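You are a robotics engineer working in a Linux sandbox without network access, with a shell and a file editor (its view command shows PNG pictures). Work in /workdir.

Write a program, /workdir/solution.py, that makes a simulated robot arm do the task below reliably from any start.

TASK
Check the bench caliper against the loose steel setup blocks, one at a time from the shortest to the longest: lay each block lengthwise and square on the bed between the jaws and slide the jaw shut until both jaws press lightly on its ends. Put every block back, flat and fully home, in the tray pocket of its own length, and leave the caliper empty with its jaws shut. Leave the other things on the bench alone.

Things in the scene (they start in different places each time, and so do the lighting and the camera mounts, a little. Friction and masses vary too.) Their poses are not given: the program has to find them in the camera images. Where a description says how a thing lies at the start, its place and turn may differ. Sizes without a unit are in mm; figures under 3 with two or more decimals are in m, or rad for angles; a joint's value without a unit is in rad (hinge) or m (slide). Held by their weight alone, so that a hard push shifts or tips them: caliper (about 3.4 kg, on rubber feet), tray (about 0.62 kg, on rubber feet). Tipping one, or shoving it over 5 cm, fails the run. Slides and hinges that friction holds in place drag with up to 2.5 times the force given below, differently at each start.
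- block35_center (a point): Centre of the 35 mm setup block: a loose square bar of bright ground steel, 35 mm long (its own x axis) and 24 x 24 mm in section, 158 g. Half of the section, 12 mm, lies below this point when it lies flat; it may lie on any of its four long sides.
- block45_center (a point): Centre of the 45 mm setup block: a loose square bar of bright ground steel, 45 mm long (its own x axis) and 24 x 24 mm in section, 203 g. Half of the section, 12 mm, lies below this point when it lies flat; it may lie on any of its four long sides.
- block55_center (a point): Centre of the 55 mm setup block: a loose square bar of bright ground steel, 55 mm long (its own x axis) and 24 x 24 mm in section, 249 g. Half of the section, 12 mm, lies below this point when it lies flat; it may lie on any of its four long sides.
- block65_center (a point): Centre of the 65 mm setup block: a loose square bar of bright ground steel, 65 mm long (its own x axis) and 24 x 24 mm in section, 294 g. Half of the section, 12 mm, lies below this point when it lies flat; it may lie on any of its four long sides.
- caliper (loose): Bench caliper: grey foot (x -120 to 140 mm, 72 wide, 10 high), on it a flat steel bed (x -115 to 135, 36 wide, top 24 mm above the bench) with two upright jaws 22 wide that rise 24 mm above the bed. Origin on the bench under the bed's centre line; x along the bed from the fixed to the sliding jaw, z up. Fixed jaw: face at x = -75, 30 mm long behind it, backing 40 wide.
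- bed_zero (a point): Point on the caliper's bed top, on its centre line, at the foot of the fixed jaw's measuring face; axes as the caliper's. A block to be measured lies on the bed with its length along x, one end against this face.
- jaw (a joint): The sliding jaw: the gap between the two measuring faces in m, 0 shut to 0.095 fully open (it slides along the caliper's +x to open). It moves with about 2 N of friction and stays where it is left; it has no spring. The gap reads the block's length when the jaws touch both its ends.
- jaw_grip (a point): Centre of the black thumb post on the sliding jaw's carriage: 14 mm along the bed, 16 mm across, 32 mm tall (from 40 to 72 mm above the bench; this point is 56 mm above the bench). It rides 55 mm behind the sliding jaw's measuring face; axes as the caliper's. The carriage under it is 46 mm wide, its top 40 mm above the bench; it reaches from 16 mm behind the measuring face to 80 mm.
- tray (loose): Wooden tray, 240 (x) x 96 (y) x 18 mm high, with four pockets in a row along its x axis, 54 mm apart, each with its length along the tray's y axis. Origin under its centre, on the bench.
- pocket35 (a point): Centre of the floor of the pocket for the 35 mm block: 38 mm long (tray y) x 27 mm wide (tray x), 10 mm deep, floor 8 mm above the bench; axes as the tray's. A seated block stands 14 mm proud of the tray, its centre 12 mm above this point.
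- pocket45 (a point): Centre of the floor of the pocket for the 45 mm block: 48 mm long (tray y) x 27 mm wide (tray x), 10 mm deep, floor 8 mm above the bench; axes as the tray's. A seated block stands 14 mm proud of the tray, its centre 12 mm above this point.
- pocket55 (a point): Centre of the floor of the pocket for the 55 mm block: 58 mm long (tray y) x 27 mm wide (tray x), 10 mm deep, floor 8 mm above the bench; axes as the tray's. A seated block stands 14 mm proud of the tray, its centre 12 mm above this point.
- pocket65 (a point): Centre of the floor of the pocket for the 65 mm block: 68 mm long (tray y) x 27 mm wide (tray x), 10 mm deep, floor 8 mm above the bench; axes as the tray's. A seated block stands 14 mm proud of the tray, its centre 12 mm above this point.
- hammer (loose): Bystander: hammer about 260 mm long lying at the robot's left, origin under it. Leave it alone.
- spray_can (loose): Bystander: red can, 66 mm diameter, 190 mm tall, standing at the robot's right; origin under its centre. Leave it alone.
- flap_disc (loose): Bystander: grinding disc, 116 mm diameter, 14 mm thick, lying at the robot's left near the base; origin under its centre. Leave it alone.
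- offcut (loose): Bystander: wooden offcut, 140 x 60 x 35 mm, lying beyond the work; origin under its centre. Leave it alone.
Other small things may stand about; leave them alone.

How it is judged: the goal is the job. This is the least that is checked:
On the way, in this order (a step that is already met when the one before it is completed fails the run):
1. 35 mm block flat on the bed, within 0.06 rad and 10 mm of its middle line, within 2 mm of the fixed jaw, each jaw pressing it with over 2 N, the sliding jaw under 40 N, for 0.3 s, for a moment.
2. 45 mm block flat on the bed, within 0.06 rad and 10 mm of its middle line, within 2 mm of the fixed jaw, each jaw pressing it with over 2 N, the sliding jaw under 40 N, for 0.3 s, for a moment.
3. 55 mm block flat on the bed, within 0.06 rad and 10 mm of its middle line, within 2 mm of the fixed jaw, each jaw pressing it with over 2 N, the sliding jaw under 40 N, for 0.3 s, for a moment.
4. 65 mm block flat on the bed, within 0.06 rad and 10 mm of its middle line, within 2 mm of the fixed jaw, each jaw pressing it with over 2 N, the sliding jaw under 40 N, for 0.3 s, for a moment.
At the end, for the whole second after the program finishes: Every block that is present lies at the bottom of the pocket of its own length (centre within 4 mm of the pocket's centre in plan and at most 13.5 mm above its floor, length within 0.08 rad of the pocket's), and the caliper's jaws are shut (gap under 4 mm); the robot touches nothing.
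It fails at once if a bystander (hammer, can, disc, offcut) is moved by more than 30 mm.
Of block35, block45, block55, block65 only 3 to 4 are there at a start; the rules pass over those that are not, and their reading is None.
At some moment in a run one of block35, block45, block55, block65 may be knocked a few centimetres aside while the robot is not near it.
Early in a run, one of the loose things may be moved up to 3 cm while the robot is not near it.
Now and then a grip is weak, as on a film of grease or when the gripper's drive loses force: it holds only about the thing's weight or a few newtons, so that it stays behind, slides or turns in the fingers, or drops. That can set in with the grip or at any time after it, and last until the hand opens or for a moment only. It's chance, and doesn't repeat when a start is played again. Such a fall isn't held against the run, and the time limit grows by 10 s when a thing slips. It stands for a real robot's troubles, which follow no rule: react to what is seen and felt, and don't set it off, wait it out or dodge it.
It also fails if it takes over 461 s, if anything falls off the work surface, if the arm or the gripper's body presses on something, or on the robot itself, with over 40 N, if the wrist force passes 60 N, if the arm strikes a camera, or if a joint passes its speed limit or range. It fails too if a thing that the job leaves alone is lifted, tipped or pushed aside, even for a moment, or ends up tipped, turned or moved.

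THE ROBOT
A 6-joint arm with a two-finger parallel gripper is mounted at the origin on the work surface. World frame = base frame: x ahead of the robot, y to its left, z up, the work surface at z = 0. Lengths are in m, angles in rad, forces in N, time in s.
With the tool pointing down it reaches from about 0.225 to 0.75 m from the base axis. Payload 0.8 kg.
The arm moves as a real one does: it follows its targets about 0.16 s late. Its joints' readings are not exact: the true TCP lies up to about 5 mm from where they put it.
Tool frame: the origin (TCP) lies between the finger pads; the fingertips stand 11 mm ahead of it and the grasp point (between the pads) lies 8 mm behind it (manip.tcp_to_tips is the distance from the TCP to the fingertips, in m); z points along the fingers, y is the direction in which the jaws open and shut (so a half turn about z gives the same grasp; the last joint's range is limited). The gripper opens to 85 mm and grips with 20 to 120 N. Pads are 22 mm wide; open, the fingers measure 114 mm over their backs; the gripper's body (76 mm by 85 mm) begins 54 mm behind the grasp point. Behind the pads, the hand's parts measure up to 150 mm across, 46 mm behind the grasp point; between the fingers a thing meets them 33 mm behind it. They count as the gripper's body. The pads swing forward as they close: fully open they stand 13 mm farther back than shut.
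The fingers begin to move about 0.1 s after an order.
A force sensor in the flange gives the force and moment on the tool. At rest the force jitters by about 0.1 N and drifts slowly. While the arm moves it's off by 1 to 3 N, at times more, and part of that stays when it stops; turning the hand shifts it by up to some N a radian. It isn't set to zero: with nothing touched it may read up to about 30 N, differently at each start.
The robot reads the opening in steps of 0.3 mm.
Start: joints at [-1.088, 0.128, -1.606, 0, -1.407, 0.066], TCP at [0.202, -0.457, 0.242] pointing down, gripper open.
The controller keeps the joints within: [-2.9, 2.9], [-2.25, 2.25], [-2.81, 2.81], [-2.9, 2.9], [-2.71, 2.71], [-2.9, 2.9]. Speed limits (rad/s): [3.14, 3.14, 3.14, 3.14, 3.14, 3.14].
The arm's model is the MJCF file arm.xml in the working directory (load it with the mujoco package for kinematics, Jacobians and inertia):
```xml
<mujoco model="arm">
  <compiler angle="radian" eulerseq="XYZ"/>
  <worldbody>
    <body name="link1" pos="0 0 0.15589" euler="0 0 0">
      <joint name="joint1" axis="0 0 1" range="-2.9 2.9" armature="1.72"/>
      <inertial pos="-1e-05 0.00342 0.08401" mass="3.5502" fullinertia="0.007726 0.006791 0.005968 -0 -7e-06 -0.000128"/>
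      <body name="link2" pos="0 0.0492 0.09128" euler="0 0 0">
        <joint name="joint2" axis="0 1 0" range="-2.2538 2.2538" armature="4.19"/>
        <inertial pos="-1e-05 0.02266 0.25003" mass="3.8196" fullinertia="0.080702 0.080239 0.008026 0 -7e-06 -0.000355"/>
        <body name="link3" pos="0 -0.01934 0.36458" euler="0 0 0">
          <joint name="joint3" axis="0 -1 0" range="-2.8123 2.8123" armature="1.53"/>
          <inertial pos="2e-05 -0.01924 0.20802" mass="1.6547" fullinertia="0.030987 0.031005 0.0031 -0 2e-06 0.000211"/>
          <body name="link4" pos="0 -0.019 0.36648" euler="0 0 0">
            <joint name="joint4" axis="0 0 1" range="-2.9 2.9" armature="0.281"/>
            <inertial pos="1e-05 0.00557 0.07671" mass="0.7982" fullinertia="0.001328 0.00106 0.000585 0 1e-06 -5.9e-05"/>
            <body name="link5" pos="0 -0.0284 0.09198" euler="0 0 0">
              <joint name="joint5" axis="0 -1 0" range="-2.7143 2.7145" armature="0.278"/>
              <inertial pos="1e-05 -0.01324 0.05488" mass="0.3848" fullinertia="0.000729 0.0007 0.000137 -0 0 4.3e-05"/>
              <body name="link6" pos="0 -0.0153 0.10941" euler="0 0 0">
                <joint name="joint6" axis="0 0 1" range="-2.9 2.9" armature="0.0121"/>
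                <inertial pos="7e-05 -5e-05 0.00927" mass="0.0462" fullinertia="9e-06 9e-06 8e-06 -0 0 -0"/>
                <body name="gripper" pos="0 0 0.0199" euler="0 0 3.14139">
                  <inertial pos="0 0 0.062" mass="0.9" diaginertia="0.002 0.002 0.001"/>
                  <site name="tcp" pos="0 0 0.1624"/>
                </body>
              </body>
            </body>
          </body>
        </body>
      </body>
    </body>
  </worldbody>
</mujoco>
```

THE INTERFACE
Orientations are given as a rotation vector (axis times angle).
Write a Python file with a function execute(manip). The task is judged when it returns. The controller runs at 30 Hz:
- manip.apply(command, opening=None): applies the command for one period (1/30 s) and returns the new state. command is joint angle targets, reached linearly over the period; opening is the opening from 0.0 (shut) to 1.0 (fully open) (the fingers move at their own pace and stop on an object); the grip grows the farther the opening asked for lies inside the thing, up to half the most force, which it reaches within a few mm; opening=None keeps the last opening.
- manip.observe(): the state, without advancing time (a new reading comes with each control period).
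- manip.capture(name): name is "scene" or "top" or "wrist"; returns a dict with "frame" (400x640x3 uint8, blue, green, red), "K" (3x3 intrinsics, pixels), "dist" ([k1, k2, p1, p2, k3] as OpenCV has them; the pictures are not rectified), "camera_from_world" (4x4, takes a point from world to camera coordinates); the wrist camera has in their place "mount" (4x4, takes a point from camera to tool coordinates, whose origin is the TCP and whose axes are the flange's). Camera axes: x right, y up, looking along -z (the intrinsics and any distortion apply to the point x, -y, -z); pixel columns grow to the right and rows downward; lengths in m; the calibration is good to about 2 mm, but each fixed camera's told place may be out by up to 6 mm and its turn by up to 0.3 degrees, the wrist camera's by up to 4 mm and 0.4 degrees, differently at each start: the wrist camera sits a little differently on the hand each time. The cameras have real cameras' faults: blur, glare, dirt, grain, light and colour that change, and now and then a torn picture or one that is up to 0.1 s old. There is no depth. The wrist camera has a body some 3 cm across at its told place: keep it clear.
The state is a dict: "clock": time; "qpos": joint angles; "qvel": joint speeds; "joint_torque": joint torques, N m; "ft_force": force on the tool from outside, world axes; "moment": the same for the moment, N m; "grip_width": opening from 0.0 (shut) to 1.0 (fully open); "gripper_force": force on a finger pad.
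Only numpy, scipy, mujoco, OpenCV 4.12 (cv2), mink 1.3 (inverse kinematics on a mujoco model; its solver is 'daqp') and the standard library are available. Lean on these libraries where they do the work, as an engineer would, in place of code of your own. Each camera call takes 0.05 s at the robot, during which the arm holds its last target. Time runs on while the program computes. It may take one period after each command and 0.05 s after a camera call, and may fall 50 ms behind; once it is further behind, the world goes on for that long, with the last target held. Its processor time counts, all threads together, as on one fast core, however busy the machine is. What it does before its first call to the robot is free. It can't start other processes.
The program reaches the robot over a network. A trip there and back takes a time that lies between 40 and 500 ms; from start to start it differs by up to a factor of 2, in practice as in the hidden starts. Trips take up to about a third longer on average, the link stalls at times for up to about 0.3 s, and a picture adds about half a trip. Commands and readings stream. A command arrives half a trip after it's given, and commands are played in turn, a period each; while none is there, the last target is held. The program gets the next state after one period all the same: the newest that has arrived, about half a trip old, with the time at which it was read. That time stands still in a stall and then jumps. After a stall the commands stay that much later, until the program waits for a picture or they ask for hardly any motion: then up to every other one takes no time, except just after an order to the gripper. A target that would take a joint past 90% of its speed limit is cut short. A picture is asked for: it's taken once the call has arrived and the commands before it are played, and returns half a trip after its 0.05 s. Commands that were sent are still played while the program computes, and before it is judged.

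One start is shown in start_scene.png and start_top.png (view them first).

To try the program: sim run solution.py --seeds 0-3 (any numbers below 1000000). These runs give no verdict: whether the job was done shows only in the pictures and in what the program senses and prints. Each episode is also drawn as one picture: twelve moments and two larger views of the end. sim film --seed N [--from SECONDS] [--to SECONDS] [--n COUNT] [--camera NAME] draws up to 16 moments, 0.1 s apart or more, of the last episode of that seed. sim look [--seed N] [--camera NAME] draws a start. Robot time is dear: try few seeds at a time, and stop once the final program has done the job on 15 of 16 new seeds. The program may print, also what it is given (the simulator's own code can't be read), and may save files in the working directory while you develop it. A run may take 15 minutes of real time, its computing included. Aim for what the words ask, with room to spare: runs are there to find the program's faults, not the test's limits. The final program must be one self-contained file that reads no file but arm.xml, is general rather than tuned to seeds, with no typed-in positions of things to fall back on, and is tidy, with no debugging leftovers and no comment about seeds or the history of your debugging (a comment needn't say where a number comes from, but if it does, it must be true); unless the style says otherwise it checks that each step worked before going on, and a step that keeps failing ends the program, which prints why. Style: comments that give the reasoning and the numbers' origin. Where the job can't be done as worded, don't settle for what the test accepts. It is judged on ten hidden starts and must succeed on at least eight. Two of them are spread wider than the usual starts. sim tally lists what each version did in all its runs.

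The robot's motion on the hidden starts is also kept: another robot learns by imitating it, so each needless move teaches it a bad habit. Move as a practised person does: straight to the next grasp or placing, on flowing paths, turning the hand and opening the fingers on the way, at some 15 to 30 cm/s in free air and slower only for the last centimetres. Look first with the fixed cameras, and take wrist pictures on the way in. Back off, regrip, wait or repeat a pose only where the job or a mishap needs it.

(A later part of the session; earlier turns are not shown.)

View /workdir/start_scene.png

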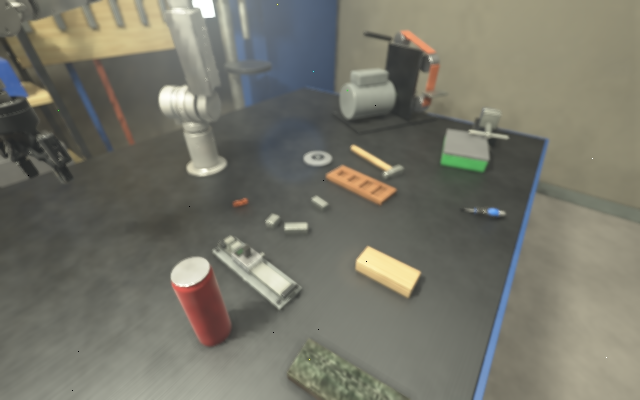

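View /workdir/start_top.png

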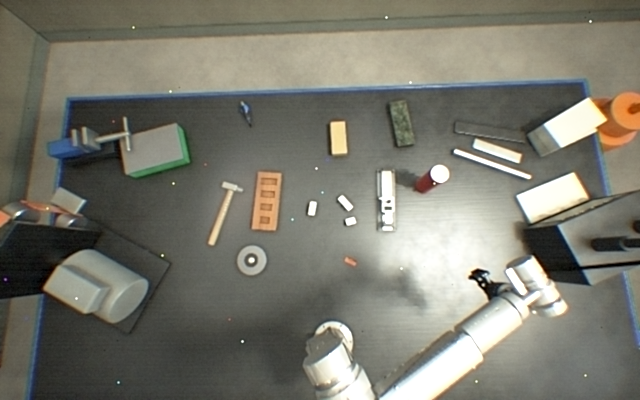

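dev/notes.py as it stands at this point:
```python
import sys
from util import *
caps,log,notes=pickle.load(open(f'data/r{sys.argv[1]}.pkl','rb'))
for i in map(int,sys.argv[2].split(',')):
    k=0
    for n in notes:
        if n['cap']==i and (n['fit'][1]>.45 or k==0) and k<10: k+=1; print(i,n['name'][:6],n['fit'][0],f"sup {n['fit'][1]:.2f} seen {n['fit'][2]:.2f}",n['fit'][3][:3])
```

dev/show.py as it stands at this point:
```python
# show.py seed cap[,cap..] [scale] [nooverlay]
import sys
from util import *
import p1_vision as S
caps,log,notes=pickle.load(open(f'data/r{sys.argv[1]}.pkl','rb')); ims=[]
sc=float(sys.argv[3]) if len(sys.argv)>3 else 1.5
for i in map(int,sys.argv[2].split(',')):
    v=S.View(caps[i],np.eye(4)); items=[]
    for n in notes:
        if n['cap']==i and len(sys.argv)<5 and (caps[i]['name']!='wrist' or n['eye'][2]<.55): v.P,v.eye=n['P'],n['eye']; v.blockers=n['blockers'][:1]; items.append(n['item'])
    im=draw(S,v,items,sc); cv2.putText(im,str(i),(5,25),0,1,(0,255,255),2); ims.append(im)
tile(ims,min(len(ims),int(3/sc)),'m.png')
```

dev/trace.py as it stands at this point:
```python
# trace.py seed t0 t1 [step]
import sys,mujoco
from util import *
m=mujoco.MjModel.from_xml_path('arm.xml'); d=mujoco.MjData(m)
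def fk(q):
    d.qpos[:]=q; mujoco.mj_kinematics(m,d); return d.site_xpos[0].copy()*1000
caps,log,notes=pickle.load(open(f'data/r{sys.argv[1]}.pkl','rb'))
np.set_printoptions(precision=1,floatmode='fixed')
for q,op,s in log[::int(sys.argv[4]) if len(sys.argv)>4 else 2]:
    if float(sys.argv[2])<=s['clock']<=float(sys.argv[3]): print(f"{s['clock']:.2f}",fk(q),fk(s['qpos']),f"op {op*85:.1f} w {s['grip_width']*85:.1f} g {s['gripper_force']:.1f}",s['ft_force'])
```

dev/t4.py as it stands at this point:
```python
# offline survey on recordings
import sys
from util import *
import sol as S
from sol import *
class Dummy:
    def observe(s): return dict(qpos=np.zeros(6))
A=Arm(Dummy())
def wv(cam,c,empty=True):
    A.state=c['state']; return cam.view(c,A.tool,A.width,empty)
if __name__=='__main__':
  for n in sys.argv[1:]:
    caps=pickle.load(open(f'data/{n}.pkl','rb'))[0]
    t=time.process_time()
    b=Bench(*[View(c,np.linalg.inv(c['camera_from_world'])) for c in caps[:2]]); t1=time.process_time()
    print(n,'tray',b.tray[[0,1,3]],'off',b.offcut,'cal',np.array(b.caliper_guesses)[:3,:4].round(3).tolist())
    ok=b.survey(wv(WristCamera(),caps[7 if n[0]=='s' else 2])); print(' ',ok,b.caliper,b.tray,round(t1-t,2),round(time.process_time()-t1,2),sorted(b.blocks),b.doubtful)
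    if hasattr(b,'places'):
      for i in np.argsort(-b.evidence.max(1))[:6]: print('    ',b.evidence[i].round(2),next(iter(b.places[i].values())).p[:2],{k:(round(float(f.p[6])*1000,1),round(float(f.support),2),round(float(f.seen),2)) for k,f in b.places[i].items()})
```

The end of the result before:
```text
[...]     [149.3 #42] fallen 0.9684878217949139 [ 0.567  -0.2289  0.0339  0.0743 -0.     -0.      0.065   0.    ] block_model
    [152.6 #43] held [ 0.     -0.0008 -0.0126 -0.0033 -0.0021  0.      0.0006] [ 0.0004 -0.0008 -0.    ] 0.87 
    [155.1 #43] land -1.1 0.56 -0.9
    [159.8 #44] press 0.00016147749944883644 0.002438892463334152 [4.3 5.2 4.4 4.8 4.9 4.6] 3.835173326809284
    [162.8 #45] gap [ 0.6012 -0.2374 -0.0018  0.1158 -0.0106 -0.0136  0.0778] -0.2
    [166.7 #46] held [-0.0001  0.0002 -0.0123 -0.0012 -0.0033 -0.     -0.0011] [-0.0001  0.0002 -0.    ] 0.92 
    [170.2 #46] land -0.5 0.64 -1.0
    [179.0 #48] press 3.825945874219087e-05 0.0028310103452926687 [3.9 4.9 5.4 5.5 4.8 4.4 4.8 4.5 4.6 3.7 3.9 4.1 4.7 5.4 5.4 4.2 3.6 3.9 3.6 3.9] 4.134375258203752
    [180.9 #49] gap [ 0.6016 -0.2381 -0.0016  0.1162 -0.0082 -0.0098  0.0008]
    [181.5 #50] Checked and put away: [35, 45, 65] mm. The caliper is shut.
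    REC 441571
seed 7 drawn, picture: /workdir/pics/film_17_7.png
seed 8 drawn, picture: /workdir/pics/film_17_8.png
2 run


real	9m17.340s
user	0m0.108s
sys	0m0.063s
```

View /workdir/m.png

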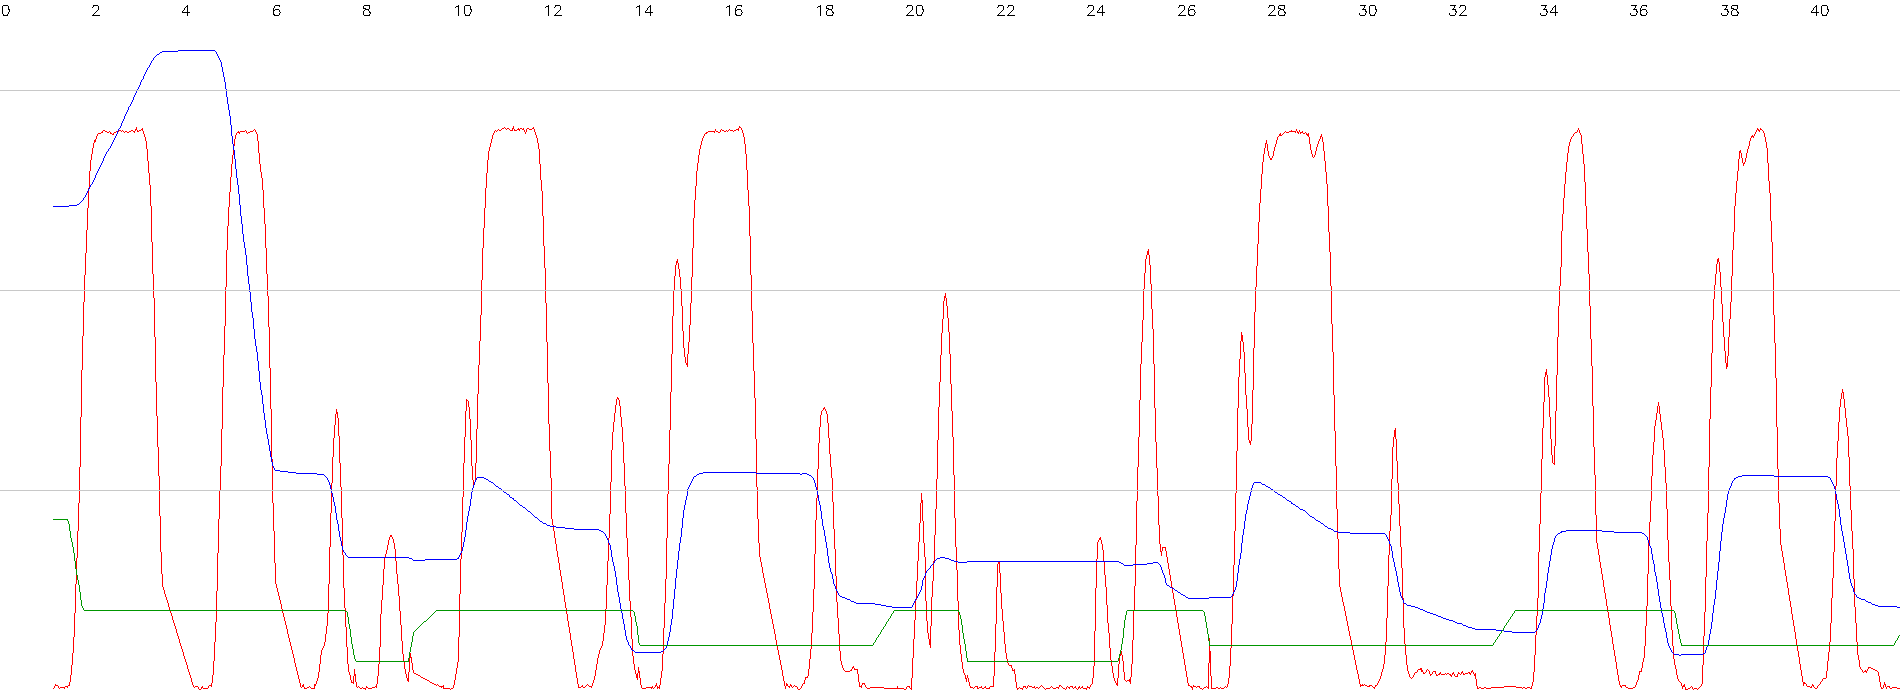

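```bash
cd /workdir; python dev/notes.py 7 13,14,24,28,36; grep seat dev/last.txt; python dev/show.py 7 13,24,21,36; cp m.png m2.png; python dev/show.py 8 24,26,28,29,35,37 1.5 no; python dev/trace.py 8 9 10.5 2;python dev/trace.py 8 15.5 17.2 3
```

View /workdir/m2.png

View /workdir/m.png

```text
13 held_m [ 0.0003 -0.0002 -0.0124  0.0003  0.0018  0.     -0.0005] sup 0.89 seen 0.69 [0.0002 0.0002 0.    ]
13 tray_m [ 0.4643 -0.205   0.0006  0.1395 -0.0156 -0.0009] sup 0.64 seen 0.77 [0.0001 0.0001 0.0003]
13 tray_m [ 0.4628 -0.2048  0.0021  0.1413 -0.0154  0.0039] sup 0.66 seen 0.76 [0.0001 0.0001 0.0002]
13 tray_m [ 0.4632 -0.2053  0.0031 -3.0051  0.0039  0.0071] sup 0.62 seen 0.74 [0.0001 0.0001 0.0002]
14 block_ [ 0.3818 -0.2153  0.0211  1.7018 -0.     -0.      0.0355 -0.0008] sup 0.97 seen 1.00 [0.0001 0.0006 0.001 ]
14 block_ [ 0.3818 -0.2153  0.0211 -1.44    0.      0.      0.0355 -0.0008] sup 0.97 seen 1.00 [0.0001 0.0005 0.001 ]
24 held_m [ 0.001  -0.0004 -0.0126  0.0022  0.004   0.     -0.001 ] sup 0.92 seen 0.72 [0.0002 0.0001 0.    ]
24 tray_m [ 0.4628 -0.2065  0.0025  0.1355  0.0045 -0.0089] sup 0.69 seen 0.65 [0.0001 0.0001 0.0001]
24 tray_m [ 0.4627 -0.2065  0.0025  0.1364  0.0029 -0.0077] sup 0.69 seen 0.68 [0.0001 0.0001 0.0001]
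24 tray_m [ 0.463  -0.2065  0.0025 -3.0057 -0.0074  0.0086] sup 0.68 seen 0.65 [0.0001 0.0001 0.0001]
28 held_m [ 0.001  -0.0006 -0.0126  0.0014  0.0049  0.     -0.0008] sup 0.90 seen 0.72 [0.0002 0.0001 0.    ]
28 tray_m [ 0.4625 -0.2059  0.0024  0.1444 -0.0016 -0.0034] sup 0.73 seen 0.65 [0.0001 0.0001 0.0001]
28 tray_m [ 0.4625 -0.206   0.0024  0.1443 -0.0013 -0.0035] sup 0.70 seen 0.68 [0.0001 0.0001 0.0001]
28 tray_m [ 0.4629 -0.2061  0.0025 -2.9985 -0.0048  0.008 ] sup 0.65 seen 0.65 [0.0001 0.0001 0.0001]
36 held_m [ 0.0011 -0.0006 -0.0124  0.0009  0.0053  0.     -0.001 ] sup 0.91 seen 0.72 [0.0002 0.0001 0.    ]
36 tray_m [ 0.4625 -0.2066  0.0024  0.1412 -0.0012 -0.0049] sup 0.69 seen 0.65 [0.0001 0.0001 0.0001]
36 tray_m [ 0.4626 -0.2062  0.0024  0.146  -0.0001 -0.0019] sup 0.68 seen 0.68 [0.0001 0.0001 0.0002]
36 tray_m [ 0.4628 -0.2068  0.0025 -3.0029 -0.0043  0.0083] sup 0.66 seen 0.65 [0.0001 0.0001 0.0001]
    [45.1 #14] seat [-0.0006  0.001  -0.0003 -0.0103]
    [55.5 #15] seat [-0.0004 -0.0002 -0.0003 -3.1447]
    [130.5 #34] seat [-0.0003 -0.0003 -0.0004 -3.1568]
    [171.2 #47] seat [-0.0001  0.0002 -0.0004 -0.0103]
9.00 [476.6  16.0  27.5] [477.1  16.1  19.2] op 20.0 w 22.4 g 61.7 [ 2.4  0.4 17.6]
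9.09 [476.6  16.0  38.1] [477.1  16.1  19.2] op 20.0 w 22.4 g 61.7 [ 2.3  0.3 18.0]
9.17 [476.6  16.0  52.1] [477.1  16.1  19.2] op 20.0 w 22.4 g 61.7 [ 2.3  0.5 17.9]
9.22 [476.6  16.0  67.7] [477.1  16.1  19.2] op 20.0 w 22.4 g 61.7 [ 2.2  0.5 18.0]
9.29 [476.8  15.3  82.6] [477.1  16.1  19.2] op 20.0 w 22.4 g 61.7 [ 2.4  0.4 17.8]
9.35 [477.7  12.3  94.8] [477.1  16.1  19.2] op 20.0 w 22.4 g 61.7 [ 2.2  0.8 17.4]
9.43 [479.6   5.7 102.9] [477.0  16.1  19.6] op 20.0 w 22.4 g 60.7 [4.0 1.2 7.7]
9.46 [482.8  -5.0 106.9] [476.5  16.0  20.4] op 20.0 w 22.4 g 60.7 [3.5 1.2 7.4]
9.53 [487.1 -19.4 108.0] [474.9  15.9  24.6] op 20.0 w 22.4 g 60.6 [2.2 1.6 7.0]
9.61 [492.1 -36.3 108.0] [474.7  15.8  35.9] op 20.0 w 22.4 g 60.5 [3.5 0.3 8.1]
9.68 [497.0 -52.9 108.0] [475.3  15.9  48.6] op 20.0 w 23.5 g 13.7 [ 3.1 -0.9  8.8]
9.75 [500.4 -64.4 108.0] [476.1  16.0  64.7] op 20.0 w 23.5 g 8.3 [4.7 0.6 9.9]
9.82 [502.3 -70.8 108.0] [477.1  15.0  78.6] op 20.0 w 20.1 g 0.0 [ 4.1  0.6 10.6]
9.88 [502.7 -72.1 108.0] [478.5  12.1  90.2] op 40.0 w 20.1 g 0.0 [ 4.4  1.1 10.7]
9.97 [502.7 -72.1 108.0] [481.1   4.2 100.1] op 40.0 w 20.1 g 0.0 [ 3.7  0.8 10.8]
10.03 [502.7 -72.1 108.0] [483.7  -4.6 104.3] op 40.0 w 20.1 g 0.0 [ 3.9  0.9 10.6]
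10.07 [502.7 -72.0 108.0] [486.4 -13.3 106.6] op 40.0 w 20.1 g 0.0 [ 2.6  1.1 10.5]
10.15 [502.3 -70.8 108.0] [490.8 -28.3 108.2] op 40.0 w 20.1 g 0.0 [ 4.1  1.0 10.2]
10.22 [501.0 -66.7 108.0] [495.4 -43.9 108.7] op 40.0 w 20.1 g 0.0 [ 4.5 -0.1 10.2]
10.29 [498.5 -58.6 108.0] [498.6 -55.6 108.8] op 40.0 w 20.1 g 0.0 [ 4.1  1.3 11.7]
10.36 [494.7 -46.7 108.0] [500.8 -63.7 108.7] op 40.0 w 20.1 g 0.0 [4.1 0.4 9.9]
10.40 [490.2 -32.3 108.0] [501.5 -66.7 108.6] op 40.0 w 23.5 g 0.0 [ 4.3  1.0 10.1]
10.47 [485.4 -17.2 108.0] [502.0 -69.4 108.5] op 40.0 w 33.1 g 0.0 [4.2 0.9 9.8]
15.56 [ 539.3 -185.8  108.0] [501.3 -30.4 107.6] op 20.0 w 22.4 g 60.8 [3.4 1.5 9.4]
15.66 [ 545.6 -211.5  108.0] [507.4 -55.4 108.5] op 20.0 w 22.4 g 60.9 [4.1 0.8 9.0]
15.76 [ 550.4 -230.8  108.0] [514.0 -82.0 108.7] op 20.0 w 22.4 g 60.9 [ 4.8 -1.0  6.8]
15.84 [ 552.9 -241.0  108.0] [ 519.5 -104.5  108.8] op 20.0 w 22.4 g 60.9 [ 3.1 -0.7  7.8]
15.93 [ 553.6 -243.7  108.0] [ 525.7 -129.4  108.9] op 30.0 w 22.4 g 60.9 [4.3 0.2 8.1]
16.06 [ 553.6 -243.7  108.0] [ 534.1 -163.3  108.9] op 20.0 w 22.4 g 60.9 [4.0 0.1 8.6]
16.16 [ 553.6 -243.7  108.0] [ 540.7 -189.9  108.9] op 20.0 w 22.4 g 60.9 [5.3 1.0 7.7]
16.25 [ 553.6 -243.7  108.0] [ 545.9 -211.6  108.8] op 20.0 w 22.4 g 60.9 [4.6 0.3 9.2]
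17.01 [ 553.6 -243.7  108.0] [ 553.7 -243.4  108.1] op 40.0 w 20.1 g 0.0 [ 4.8  1.3 10.1]
17.11 [ 553.6 -243.7  108.0] [ 553.7 -243.6  108.1] op 40.0 w 20.1 g 0.0 [ 5.1  1.4 10.3]
```

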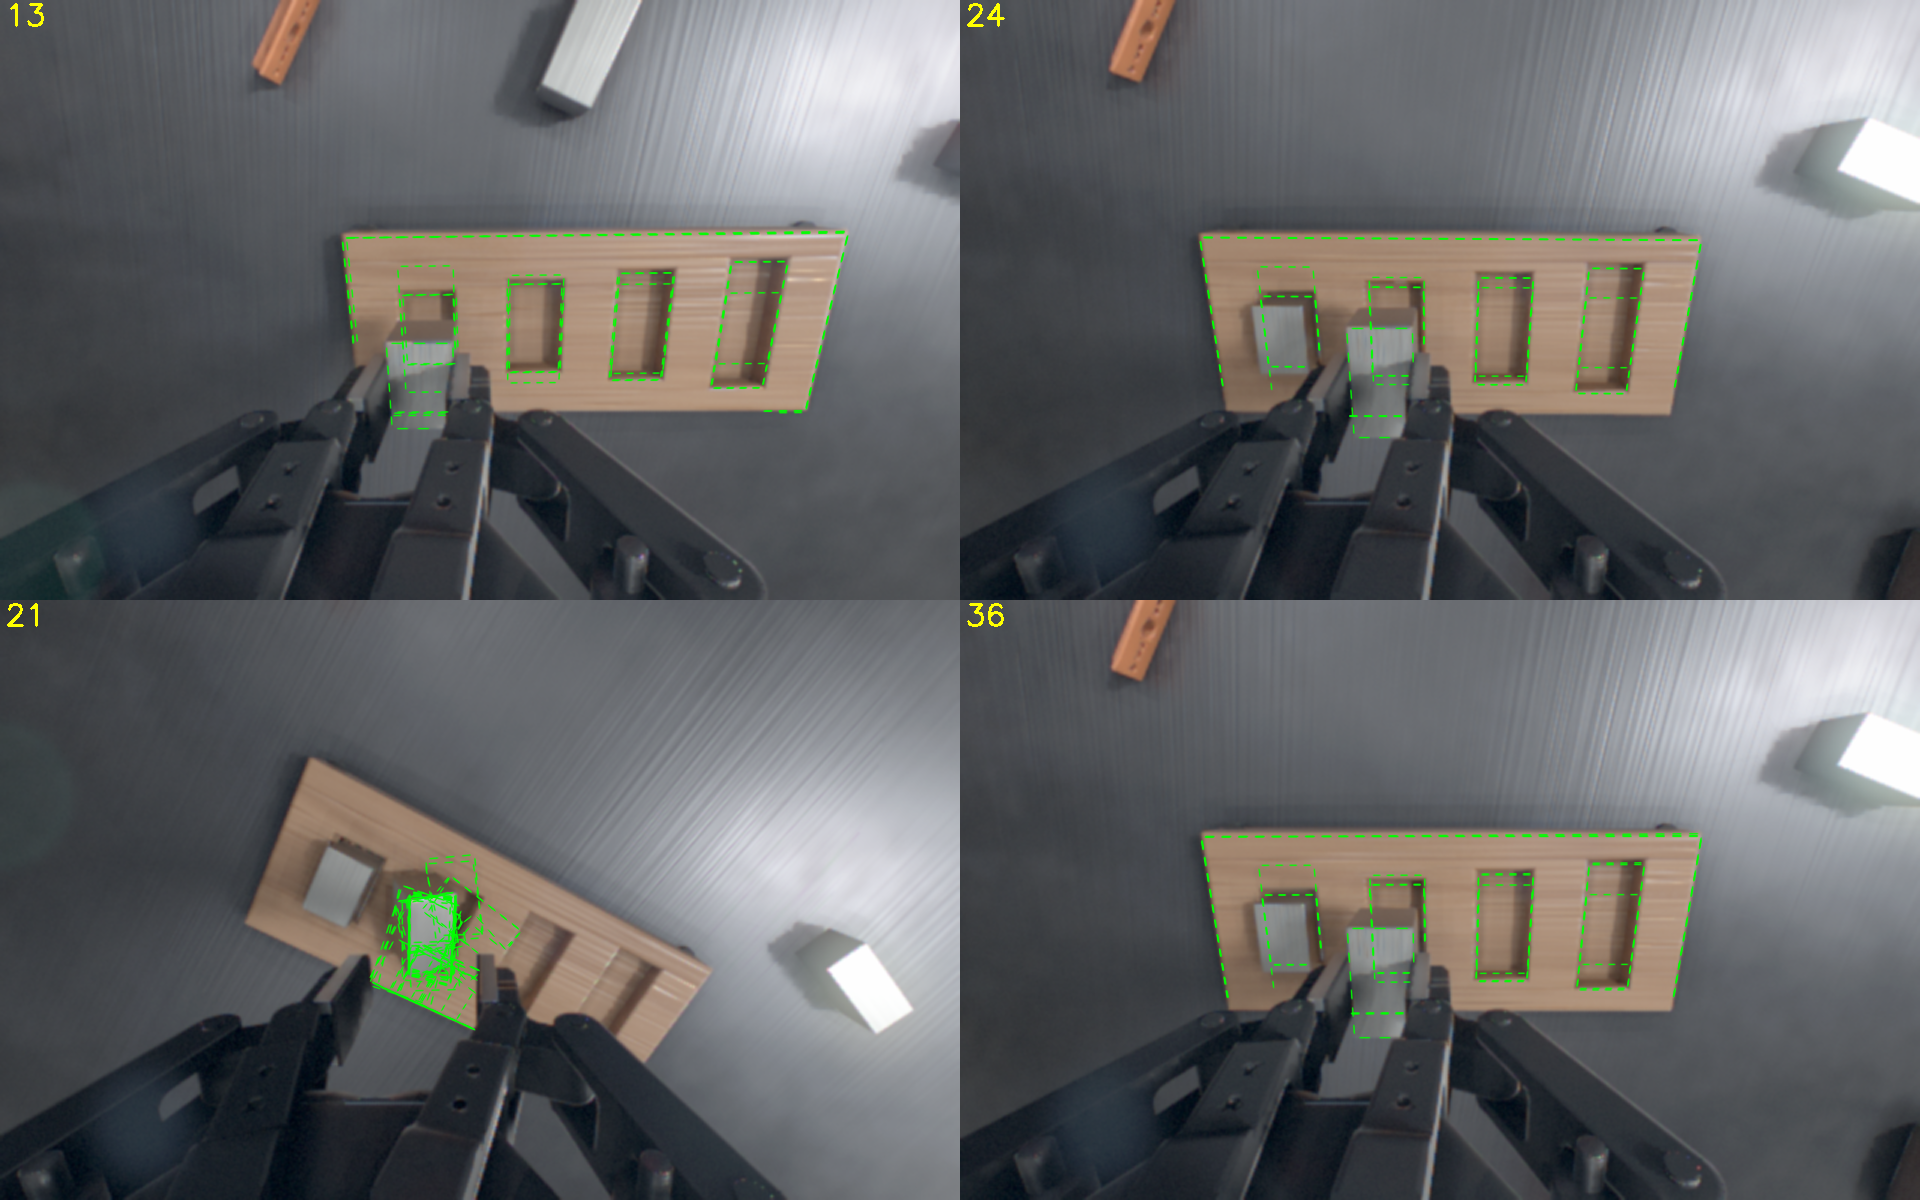

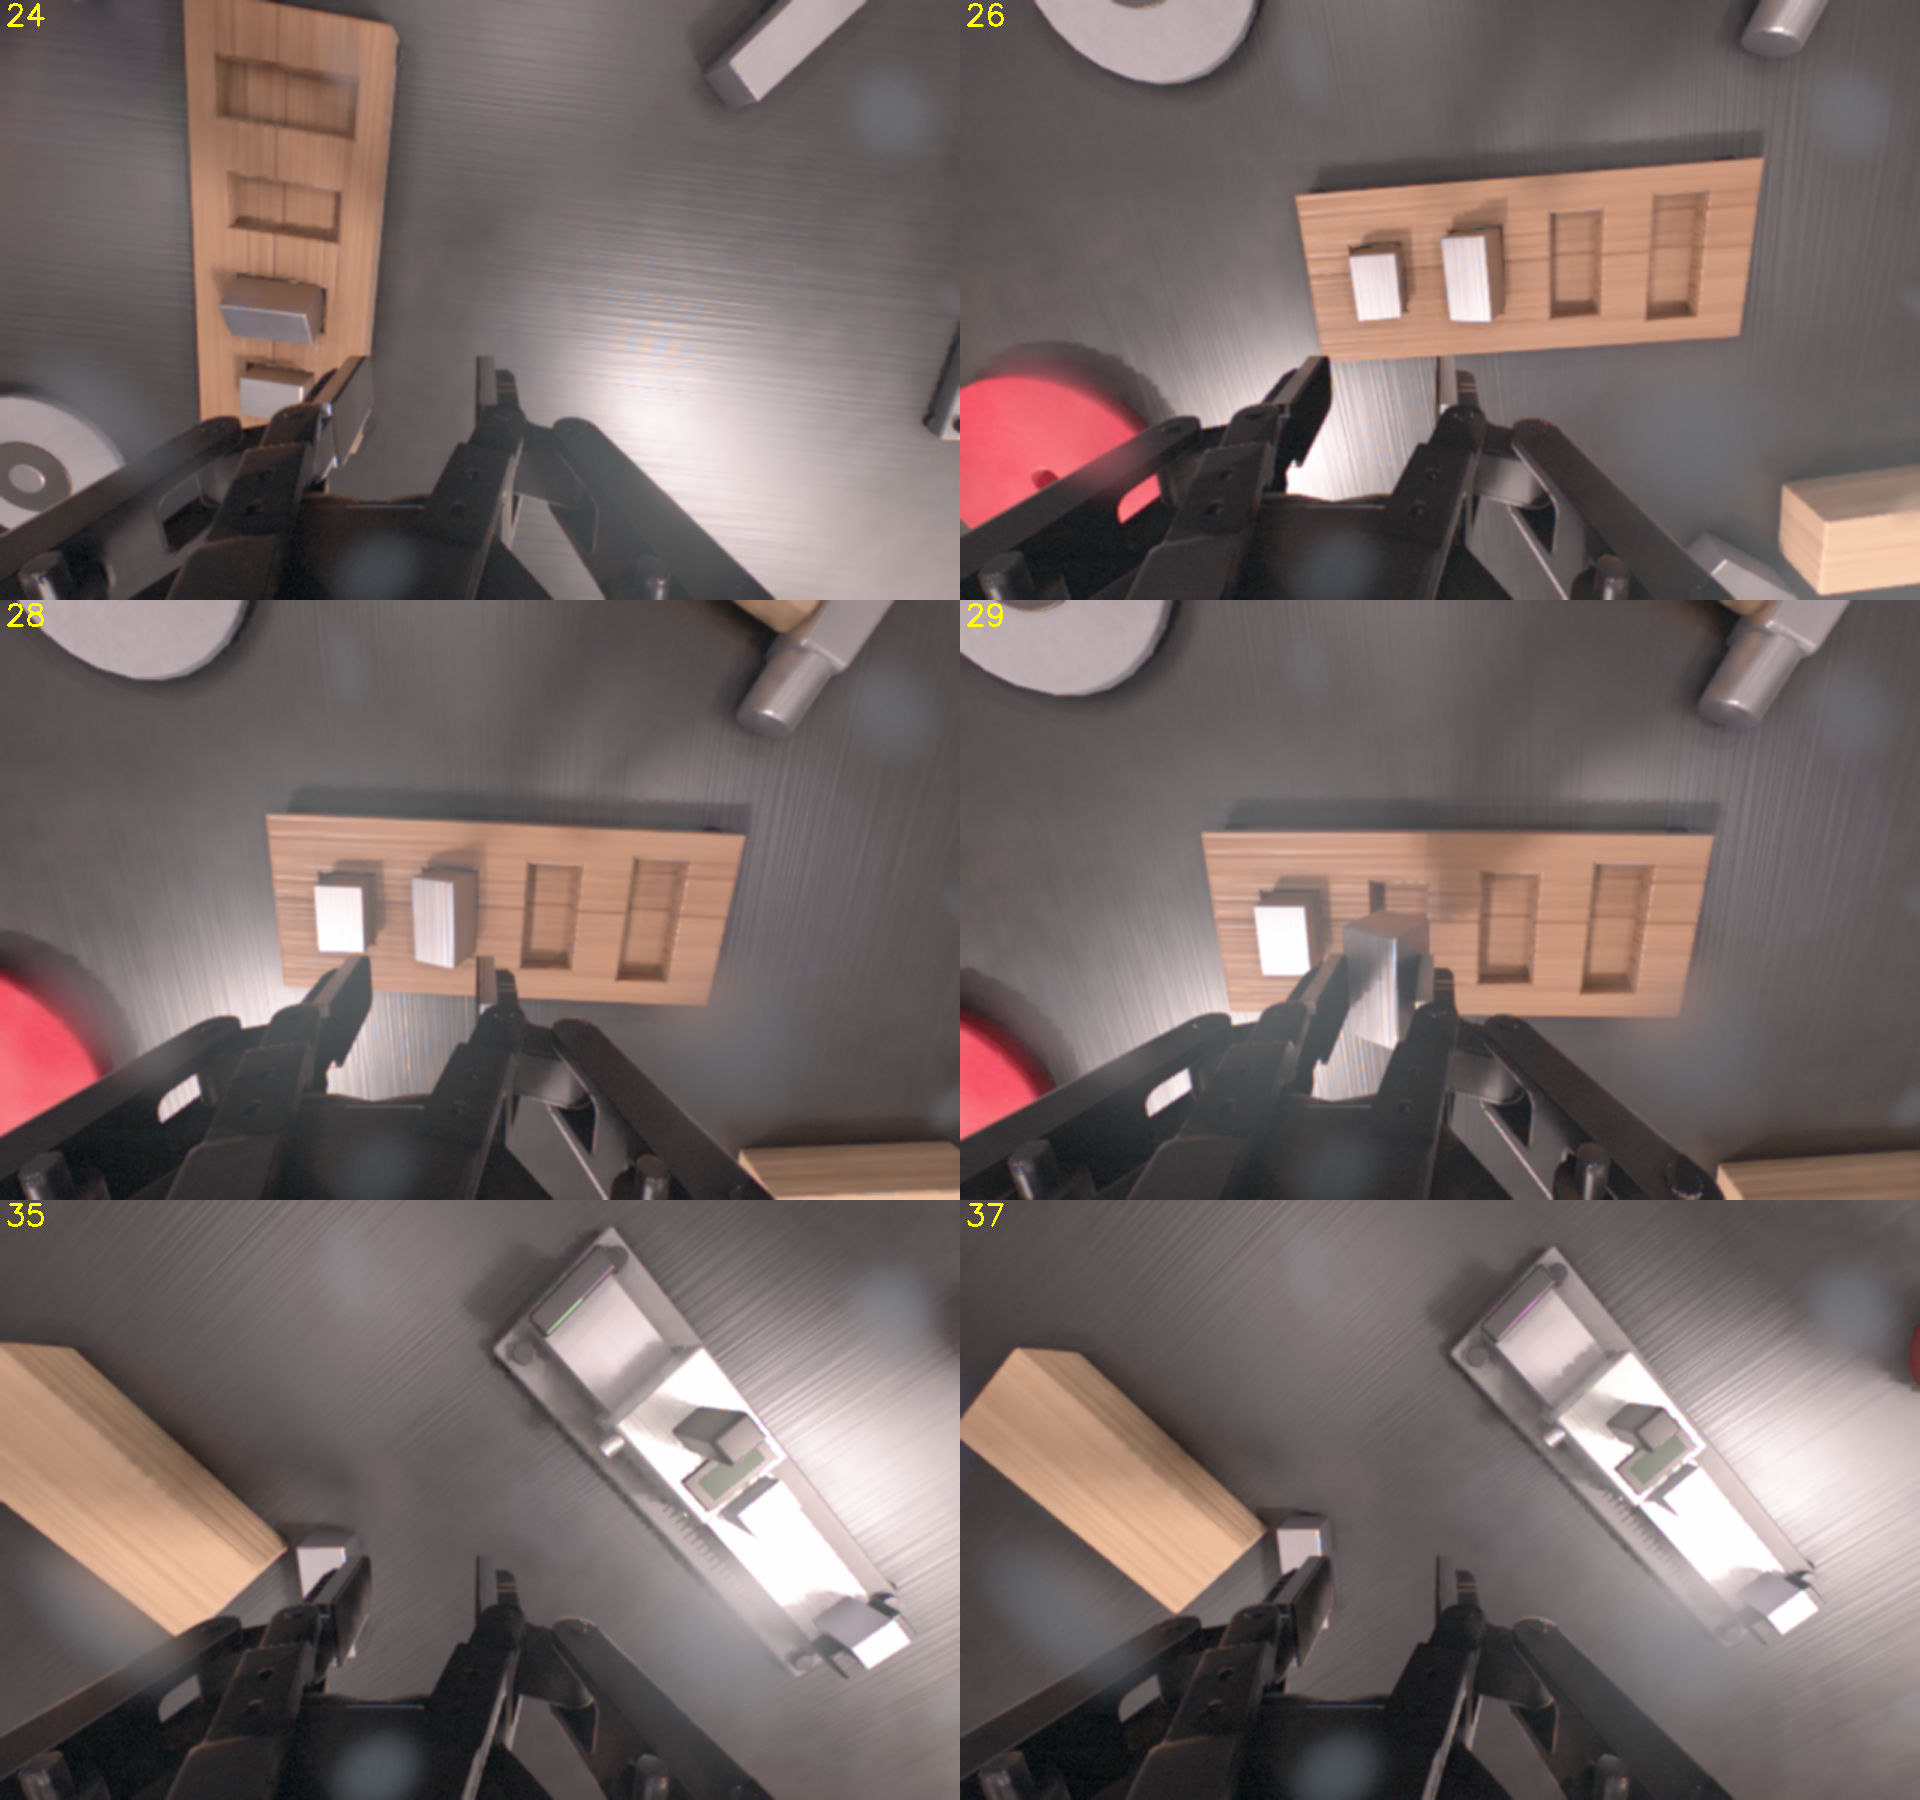

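```bash
cd /workdir; cat > dev/mom.py <<'E'
from t4 import *
def at(log,t): return min((l[2] for l in log),key=lambda s:abs(s['clock']-t))
log=pickle.load(open('data/r7.pkl','rb'))[1]
a,b=at(log,21.4),at(log,24.8); F=b['ft_force']-a['ft_force'];M=b['moment']-a['moment']; print('press',F,M,M[1]/F[0],a['grip_width'])
for t0,t1 in [(18.6,20.25),(41.1,44.35),(90.6,92.2),(93.7,95.3),(96.7,98.4),(109.8,111.4),(112.8,114.6),(129.2,130.8),(148.8,150.4)]:
    a,b=at(log,t0),at(log,t1); F=b['ft_force']-a['ft_force'];M=b['moment']-a['moment']
    print(t1,F,M,[np.round([( -h*F[0]-M[1])/F[2]*1000,(M[0]-h*F[1])/F[2]*1000],1) for h in(.024,.187)])
E
python dev/mom.py
cat > dev/tz.py <<'E'
import sys
from t4 import *
ims=[]
for a in sys.argv[1].split(','):
    s,i=a.split(':'); i=int(i); caps,log,notes=pickle.load(open(f'data/r{s}.pkl','rb'))
    n=max((n for n in notes if n['cap']==i and n['name'].startswith('tray')),key=lambda n:n['fit'][1])
    v=View(caps[i],np.eye(4)); v.P,v.eye,v.blockers=n['P'],n['eye'],n['blockers']; v.image=caps[i]['frame'].astype(np.float32)
    c=int(v.project(n['fit'][0][:3])[0]*5); ims.append(draw(S,v,[n['item']],5,.8)[720:1420,c-950:c+950])
tile(ims,1,'m.png')
E
python dev/tz.py 7:24,2:7,6:15
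```

View /workdir/m.png

```text
press [10.3067 -3.6223 -1.7257] [-0.7011 -1.7138  0.0168] -0.16628066349392123 0.4693911007025761
20.25 [-0.7648 -0.5066  8.1757] [-0.1336  0.2295  0.0007] [array([-25.8, -14.9]), array([-10.6,  -4.8])]
44.35 [-1.8788  2.5127  8.1593] [ 0.4367  0.3344 -0.0159] [array([-35.5,  46.1]), array([ 2.1, -4.1])]
92.2 [-4.571   6.0251 18.5649] [ 0.8851  0.9192 -0.0601] [array([-43.6,  39.9]), array([ -3.5, -13. ])]
95.3 [0.0164 0.7787 0.6452] [ 0.2453  0.0366 -0.0134] [array([-57.3, 351.2]), array([-61.4, 154.5])]
98.4 [-0.3838 -1.2833  0.3989] [0.0192 0.0247 0.0049] [array([-38.9, 125.4]), array([117.9, 649.7])]
111.4 [-4.0714  5.6462 17.2902] [ 0.8268  0.8041 -0.0707] [array([-40.9,  40. ]), array([ -2.5, -13.2])]
114.6 [-4.1106  6.6917 18.9051] [ 0.9342  0.877  -0.0785] [array([-41.2,  40.9]), array([ -5.7, -16.8])]
130.8 [-4.9171  6.4706 18.3444] [ 1.0158  0.8689 -0.0498] [array([-40.9,  46.9]), array([  2.8, -10.6])]
150.4 [-4.687   6.3342 19.7013] [ 0.984   0.9083 -0.0861] [array([-40.4,  42.2]), array([ -1.6, -10.2])]
```

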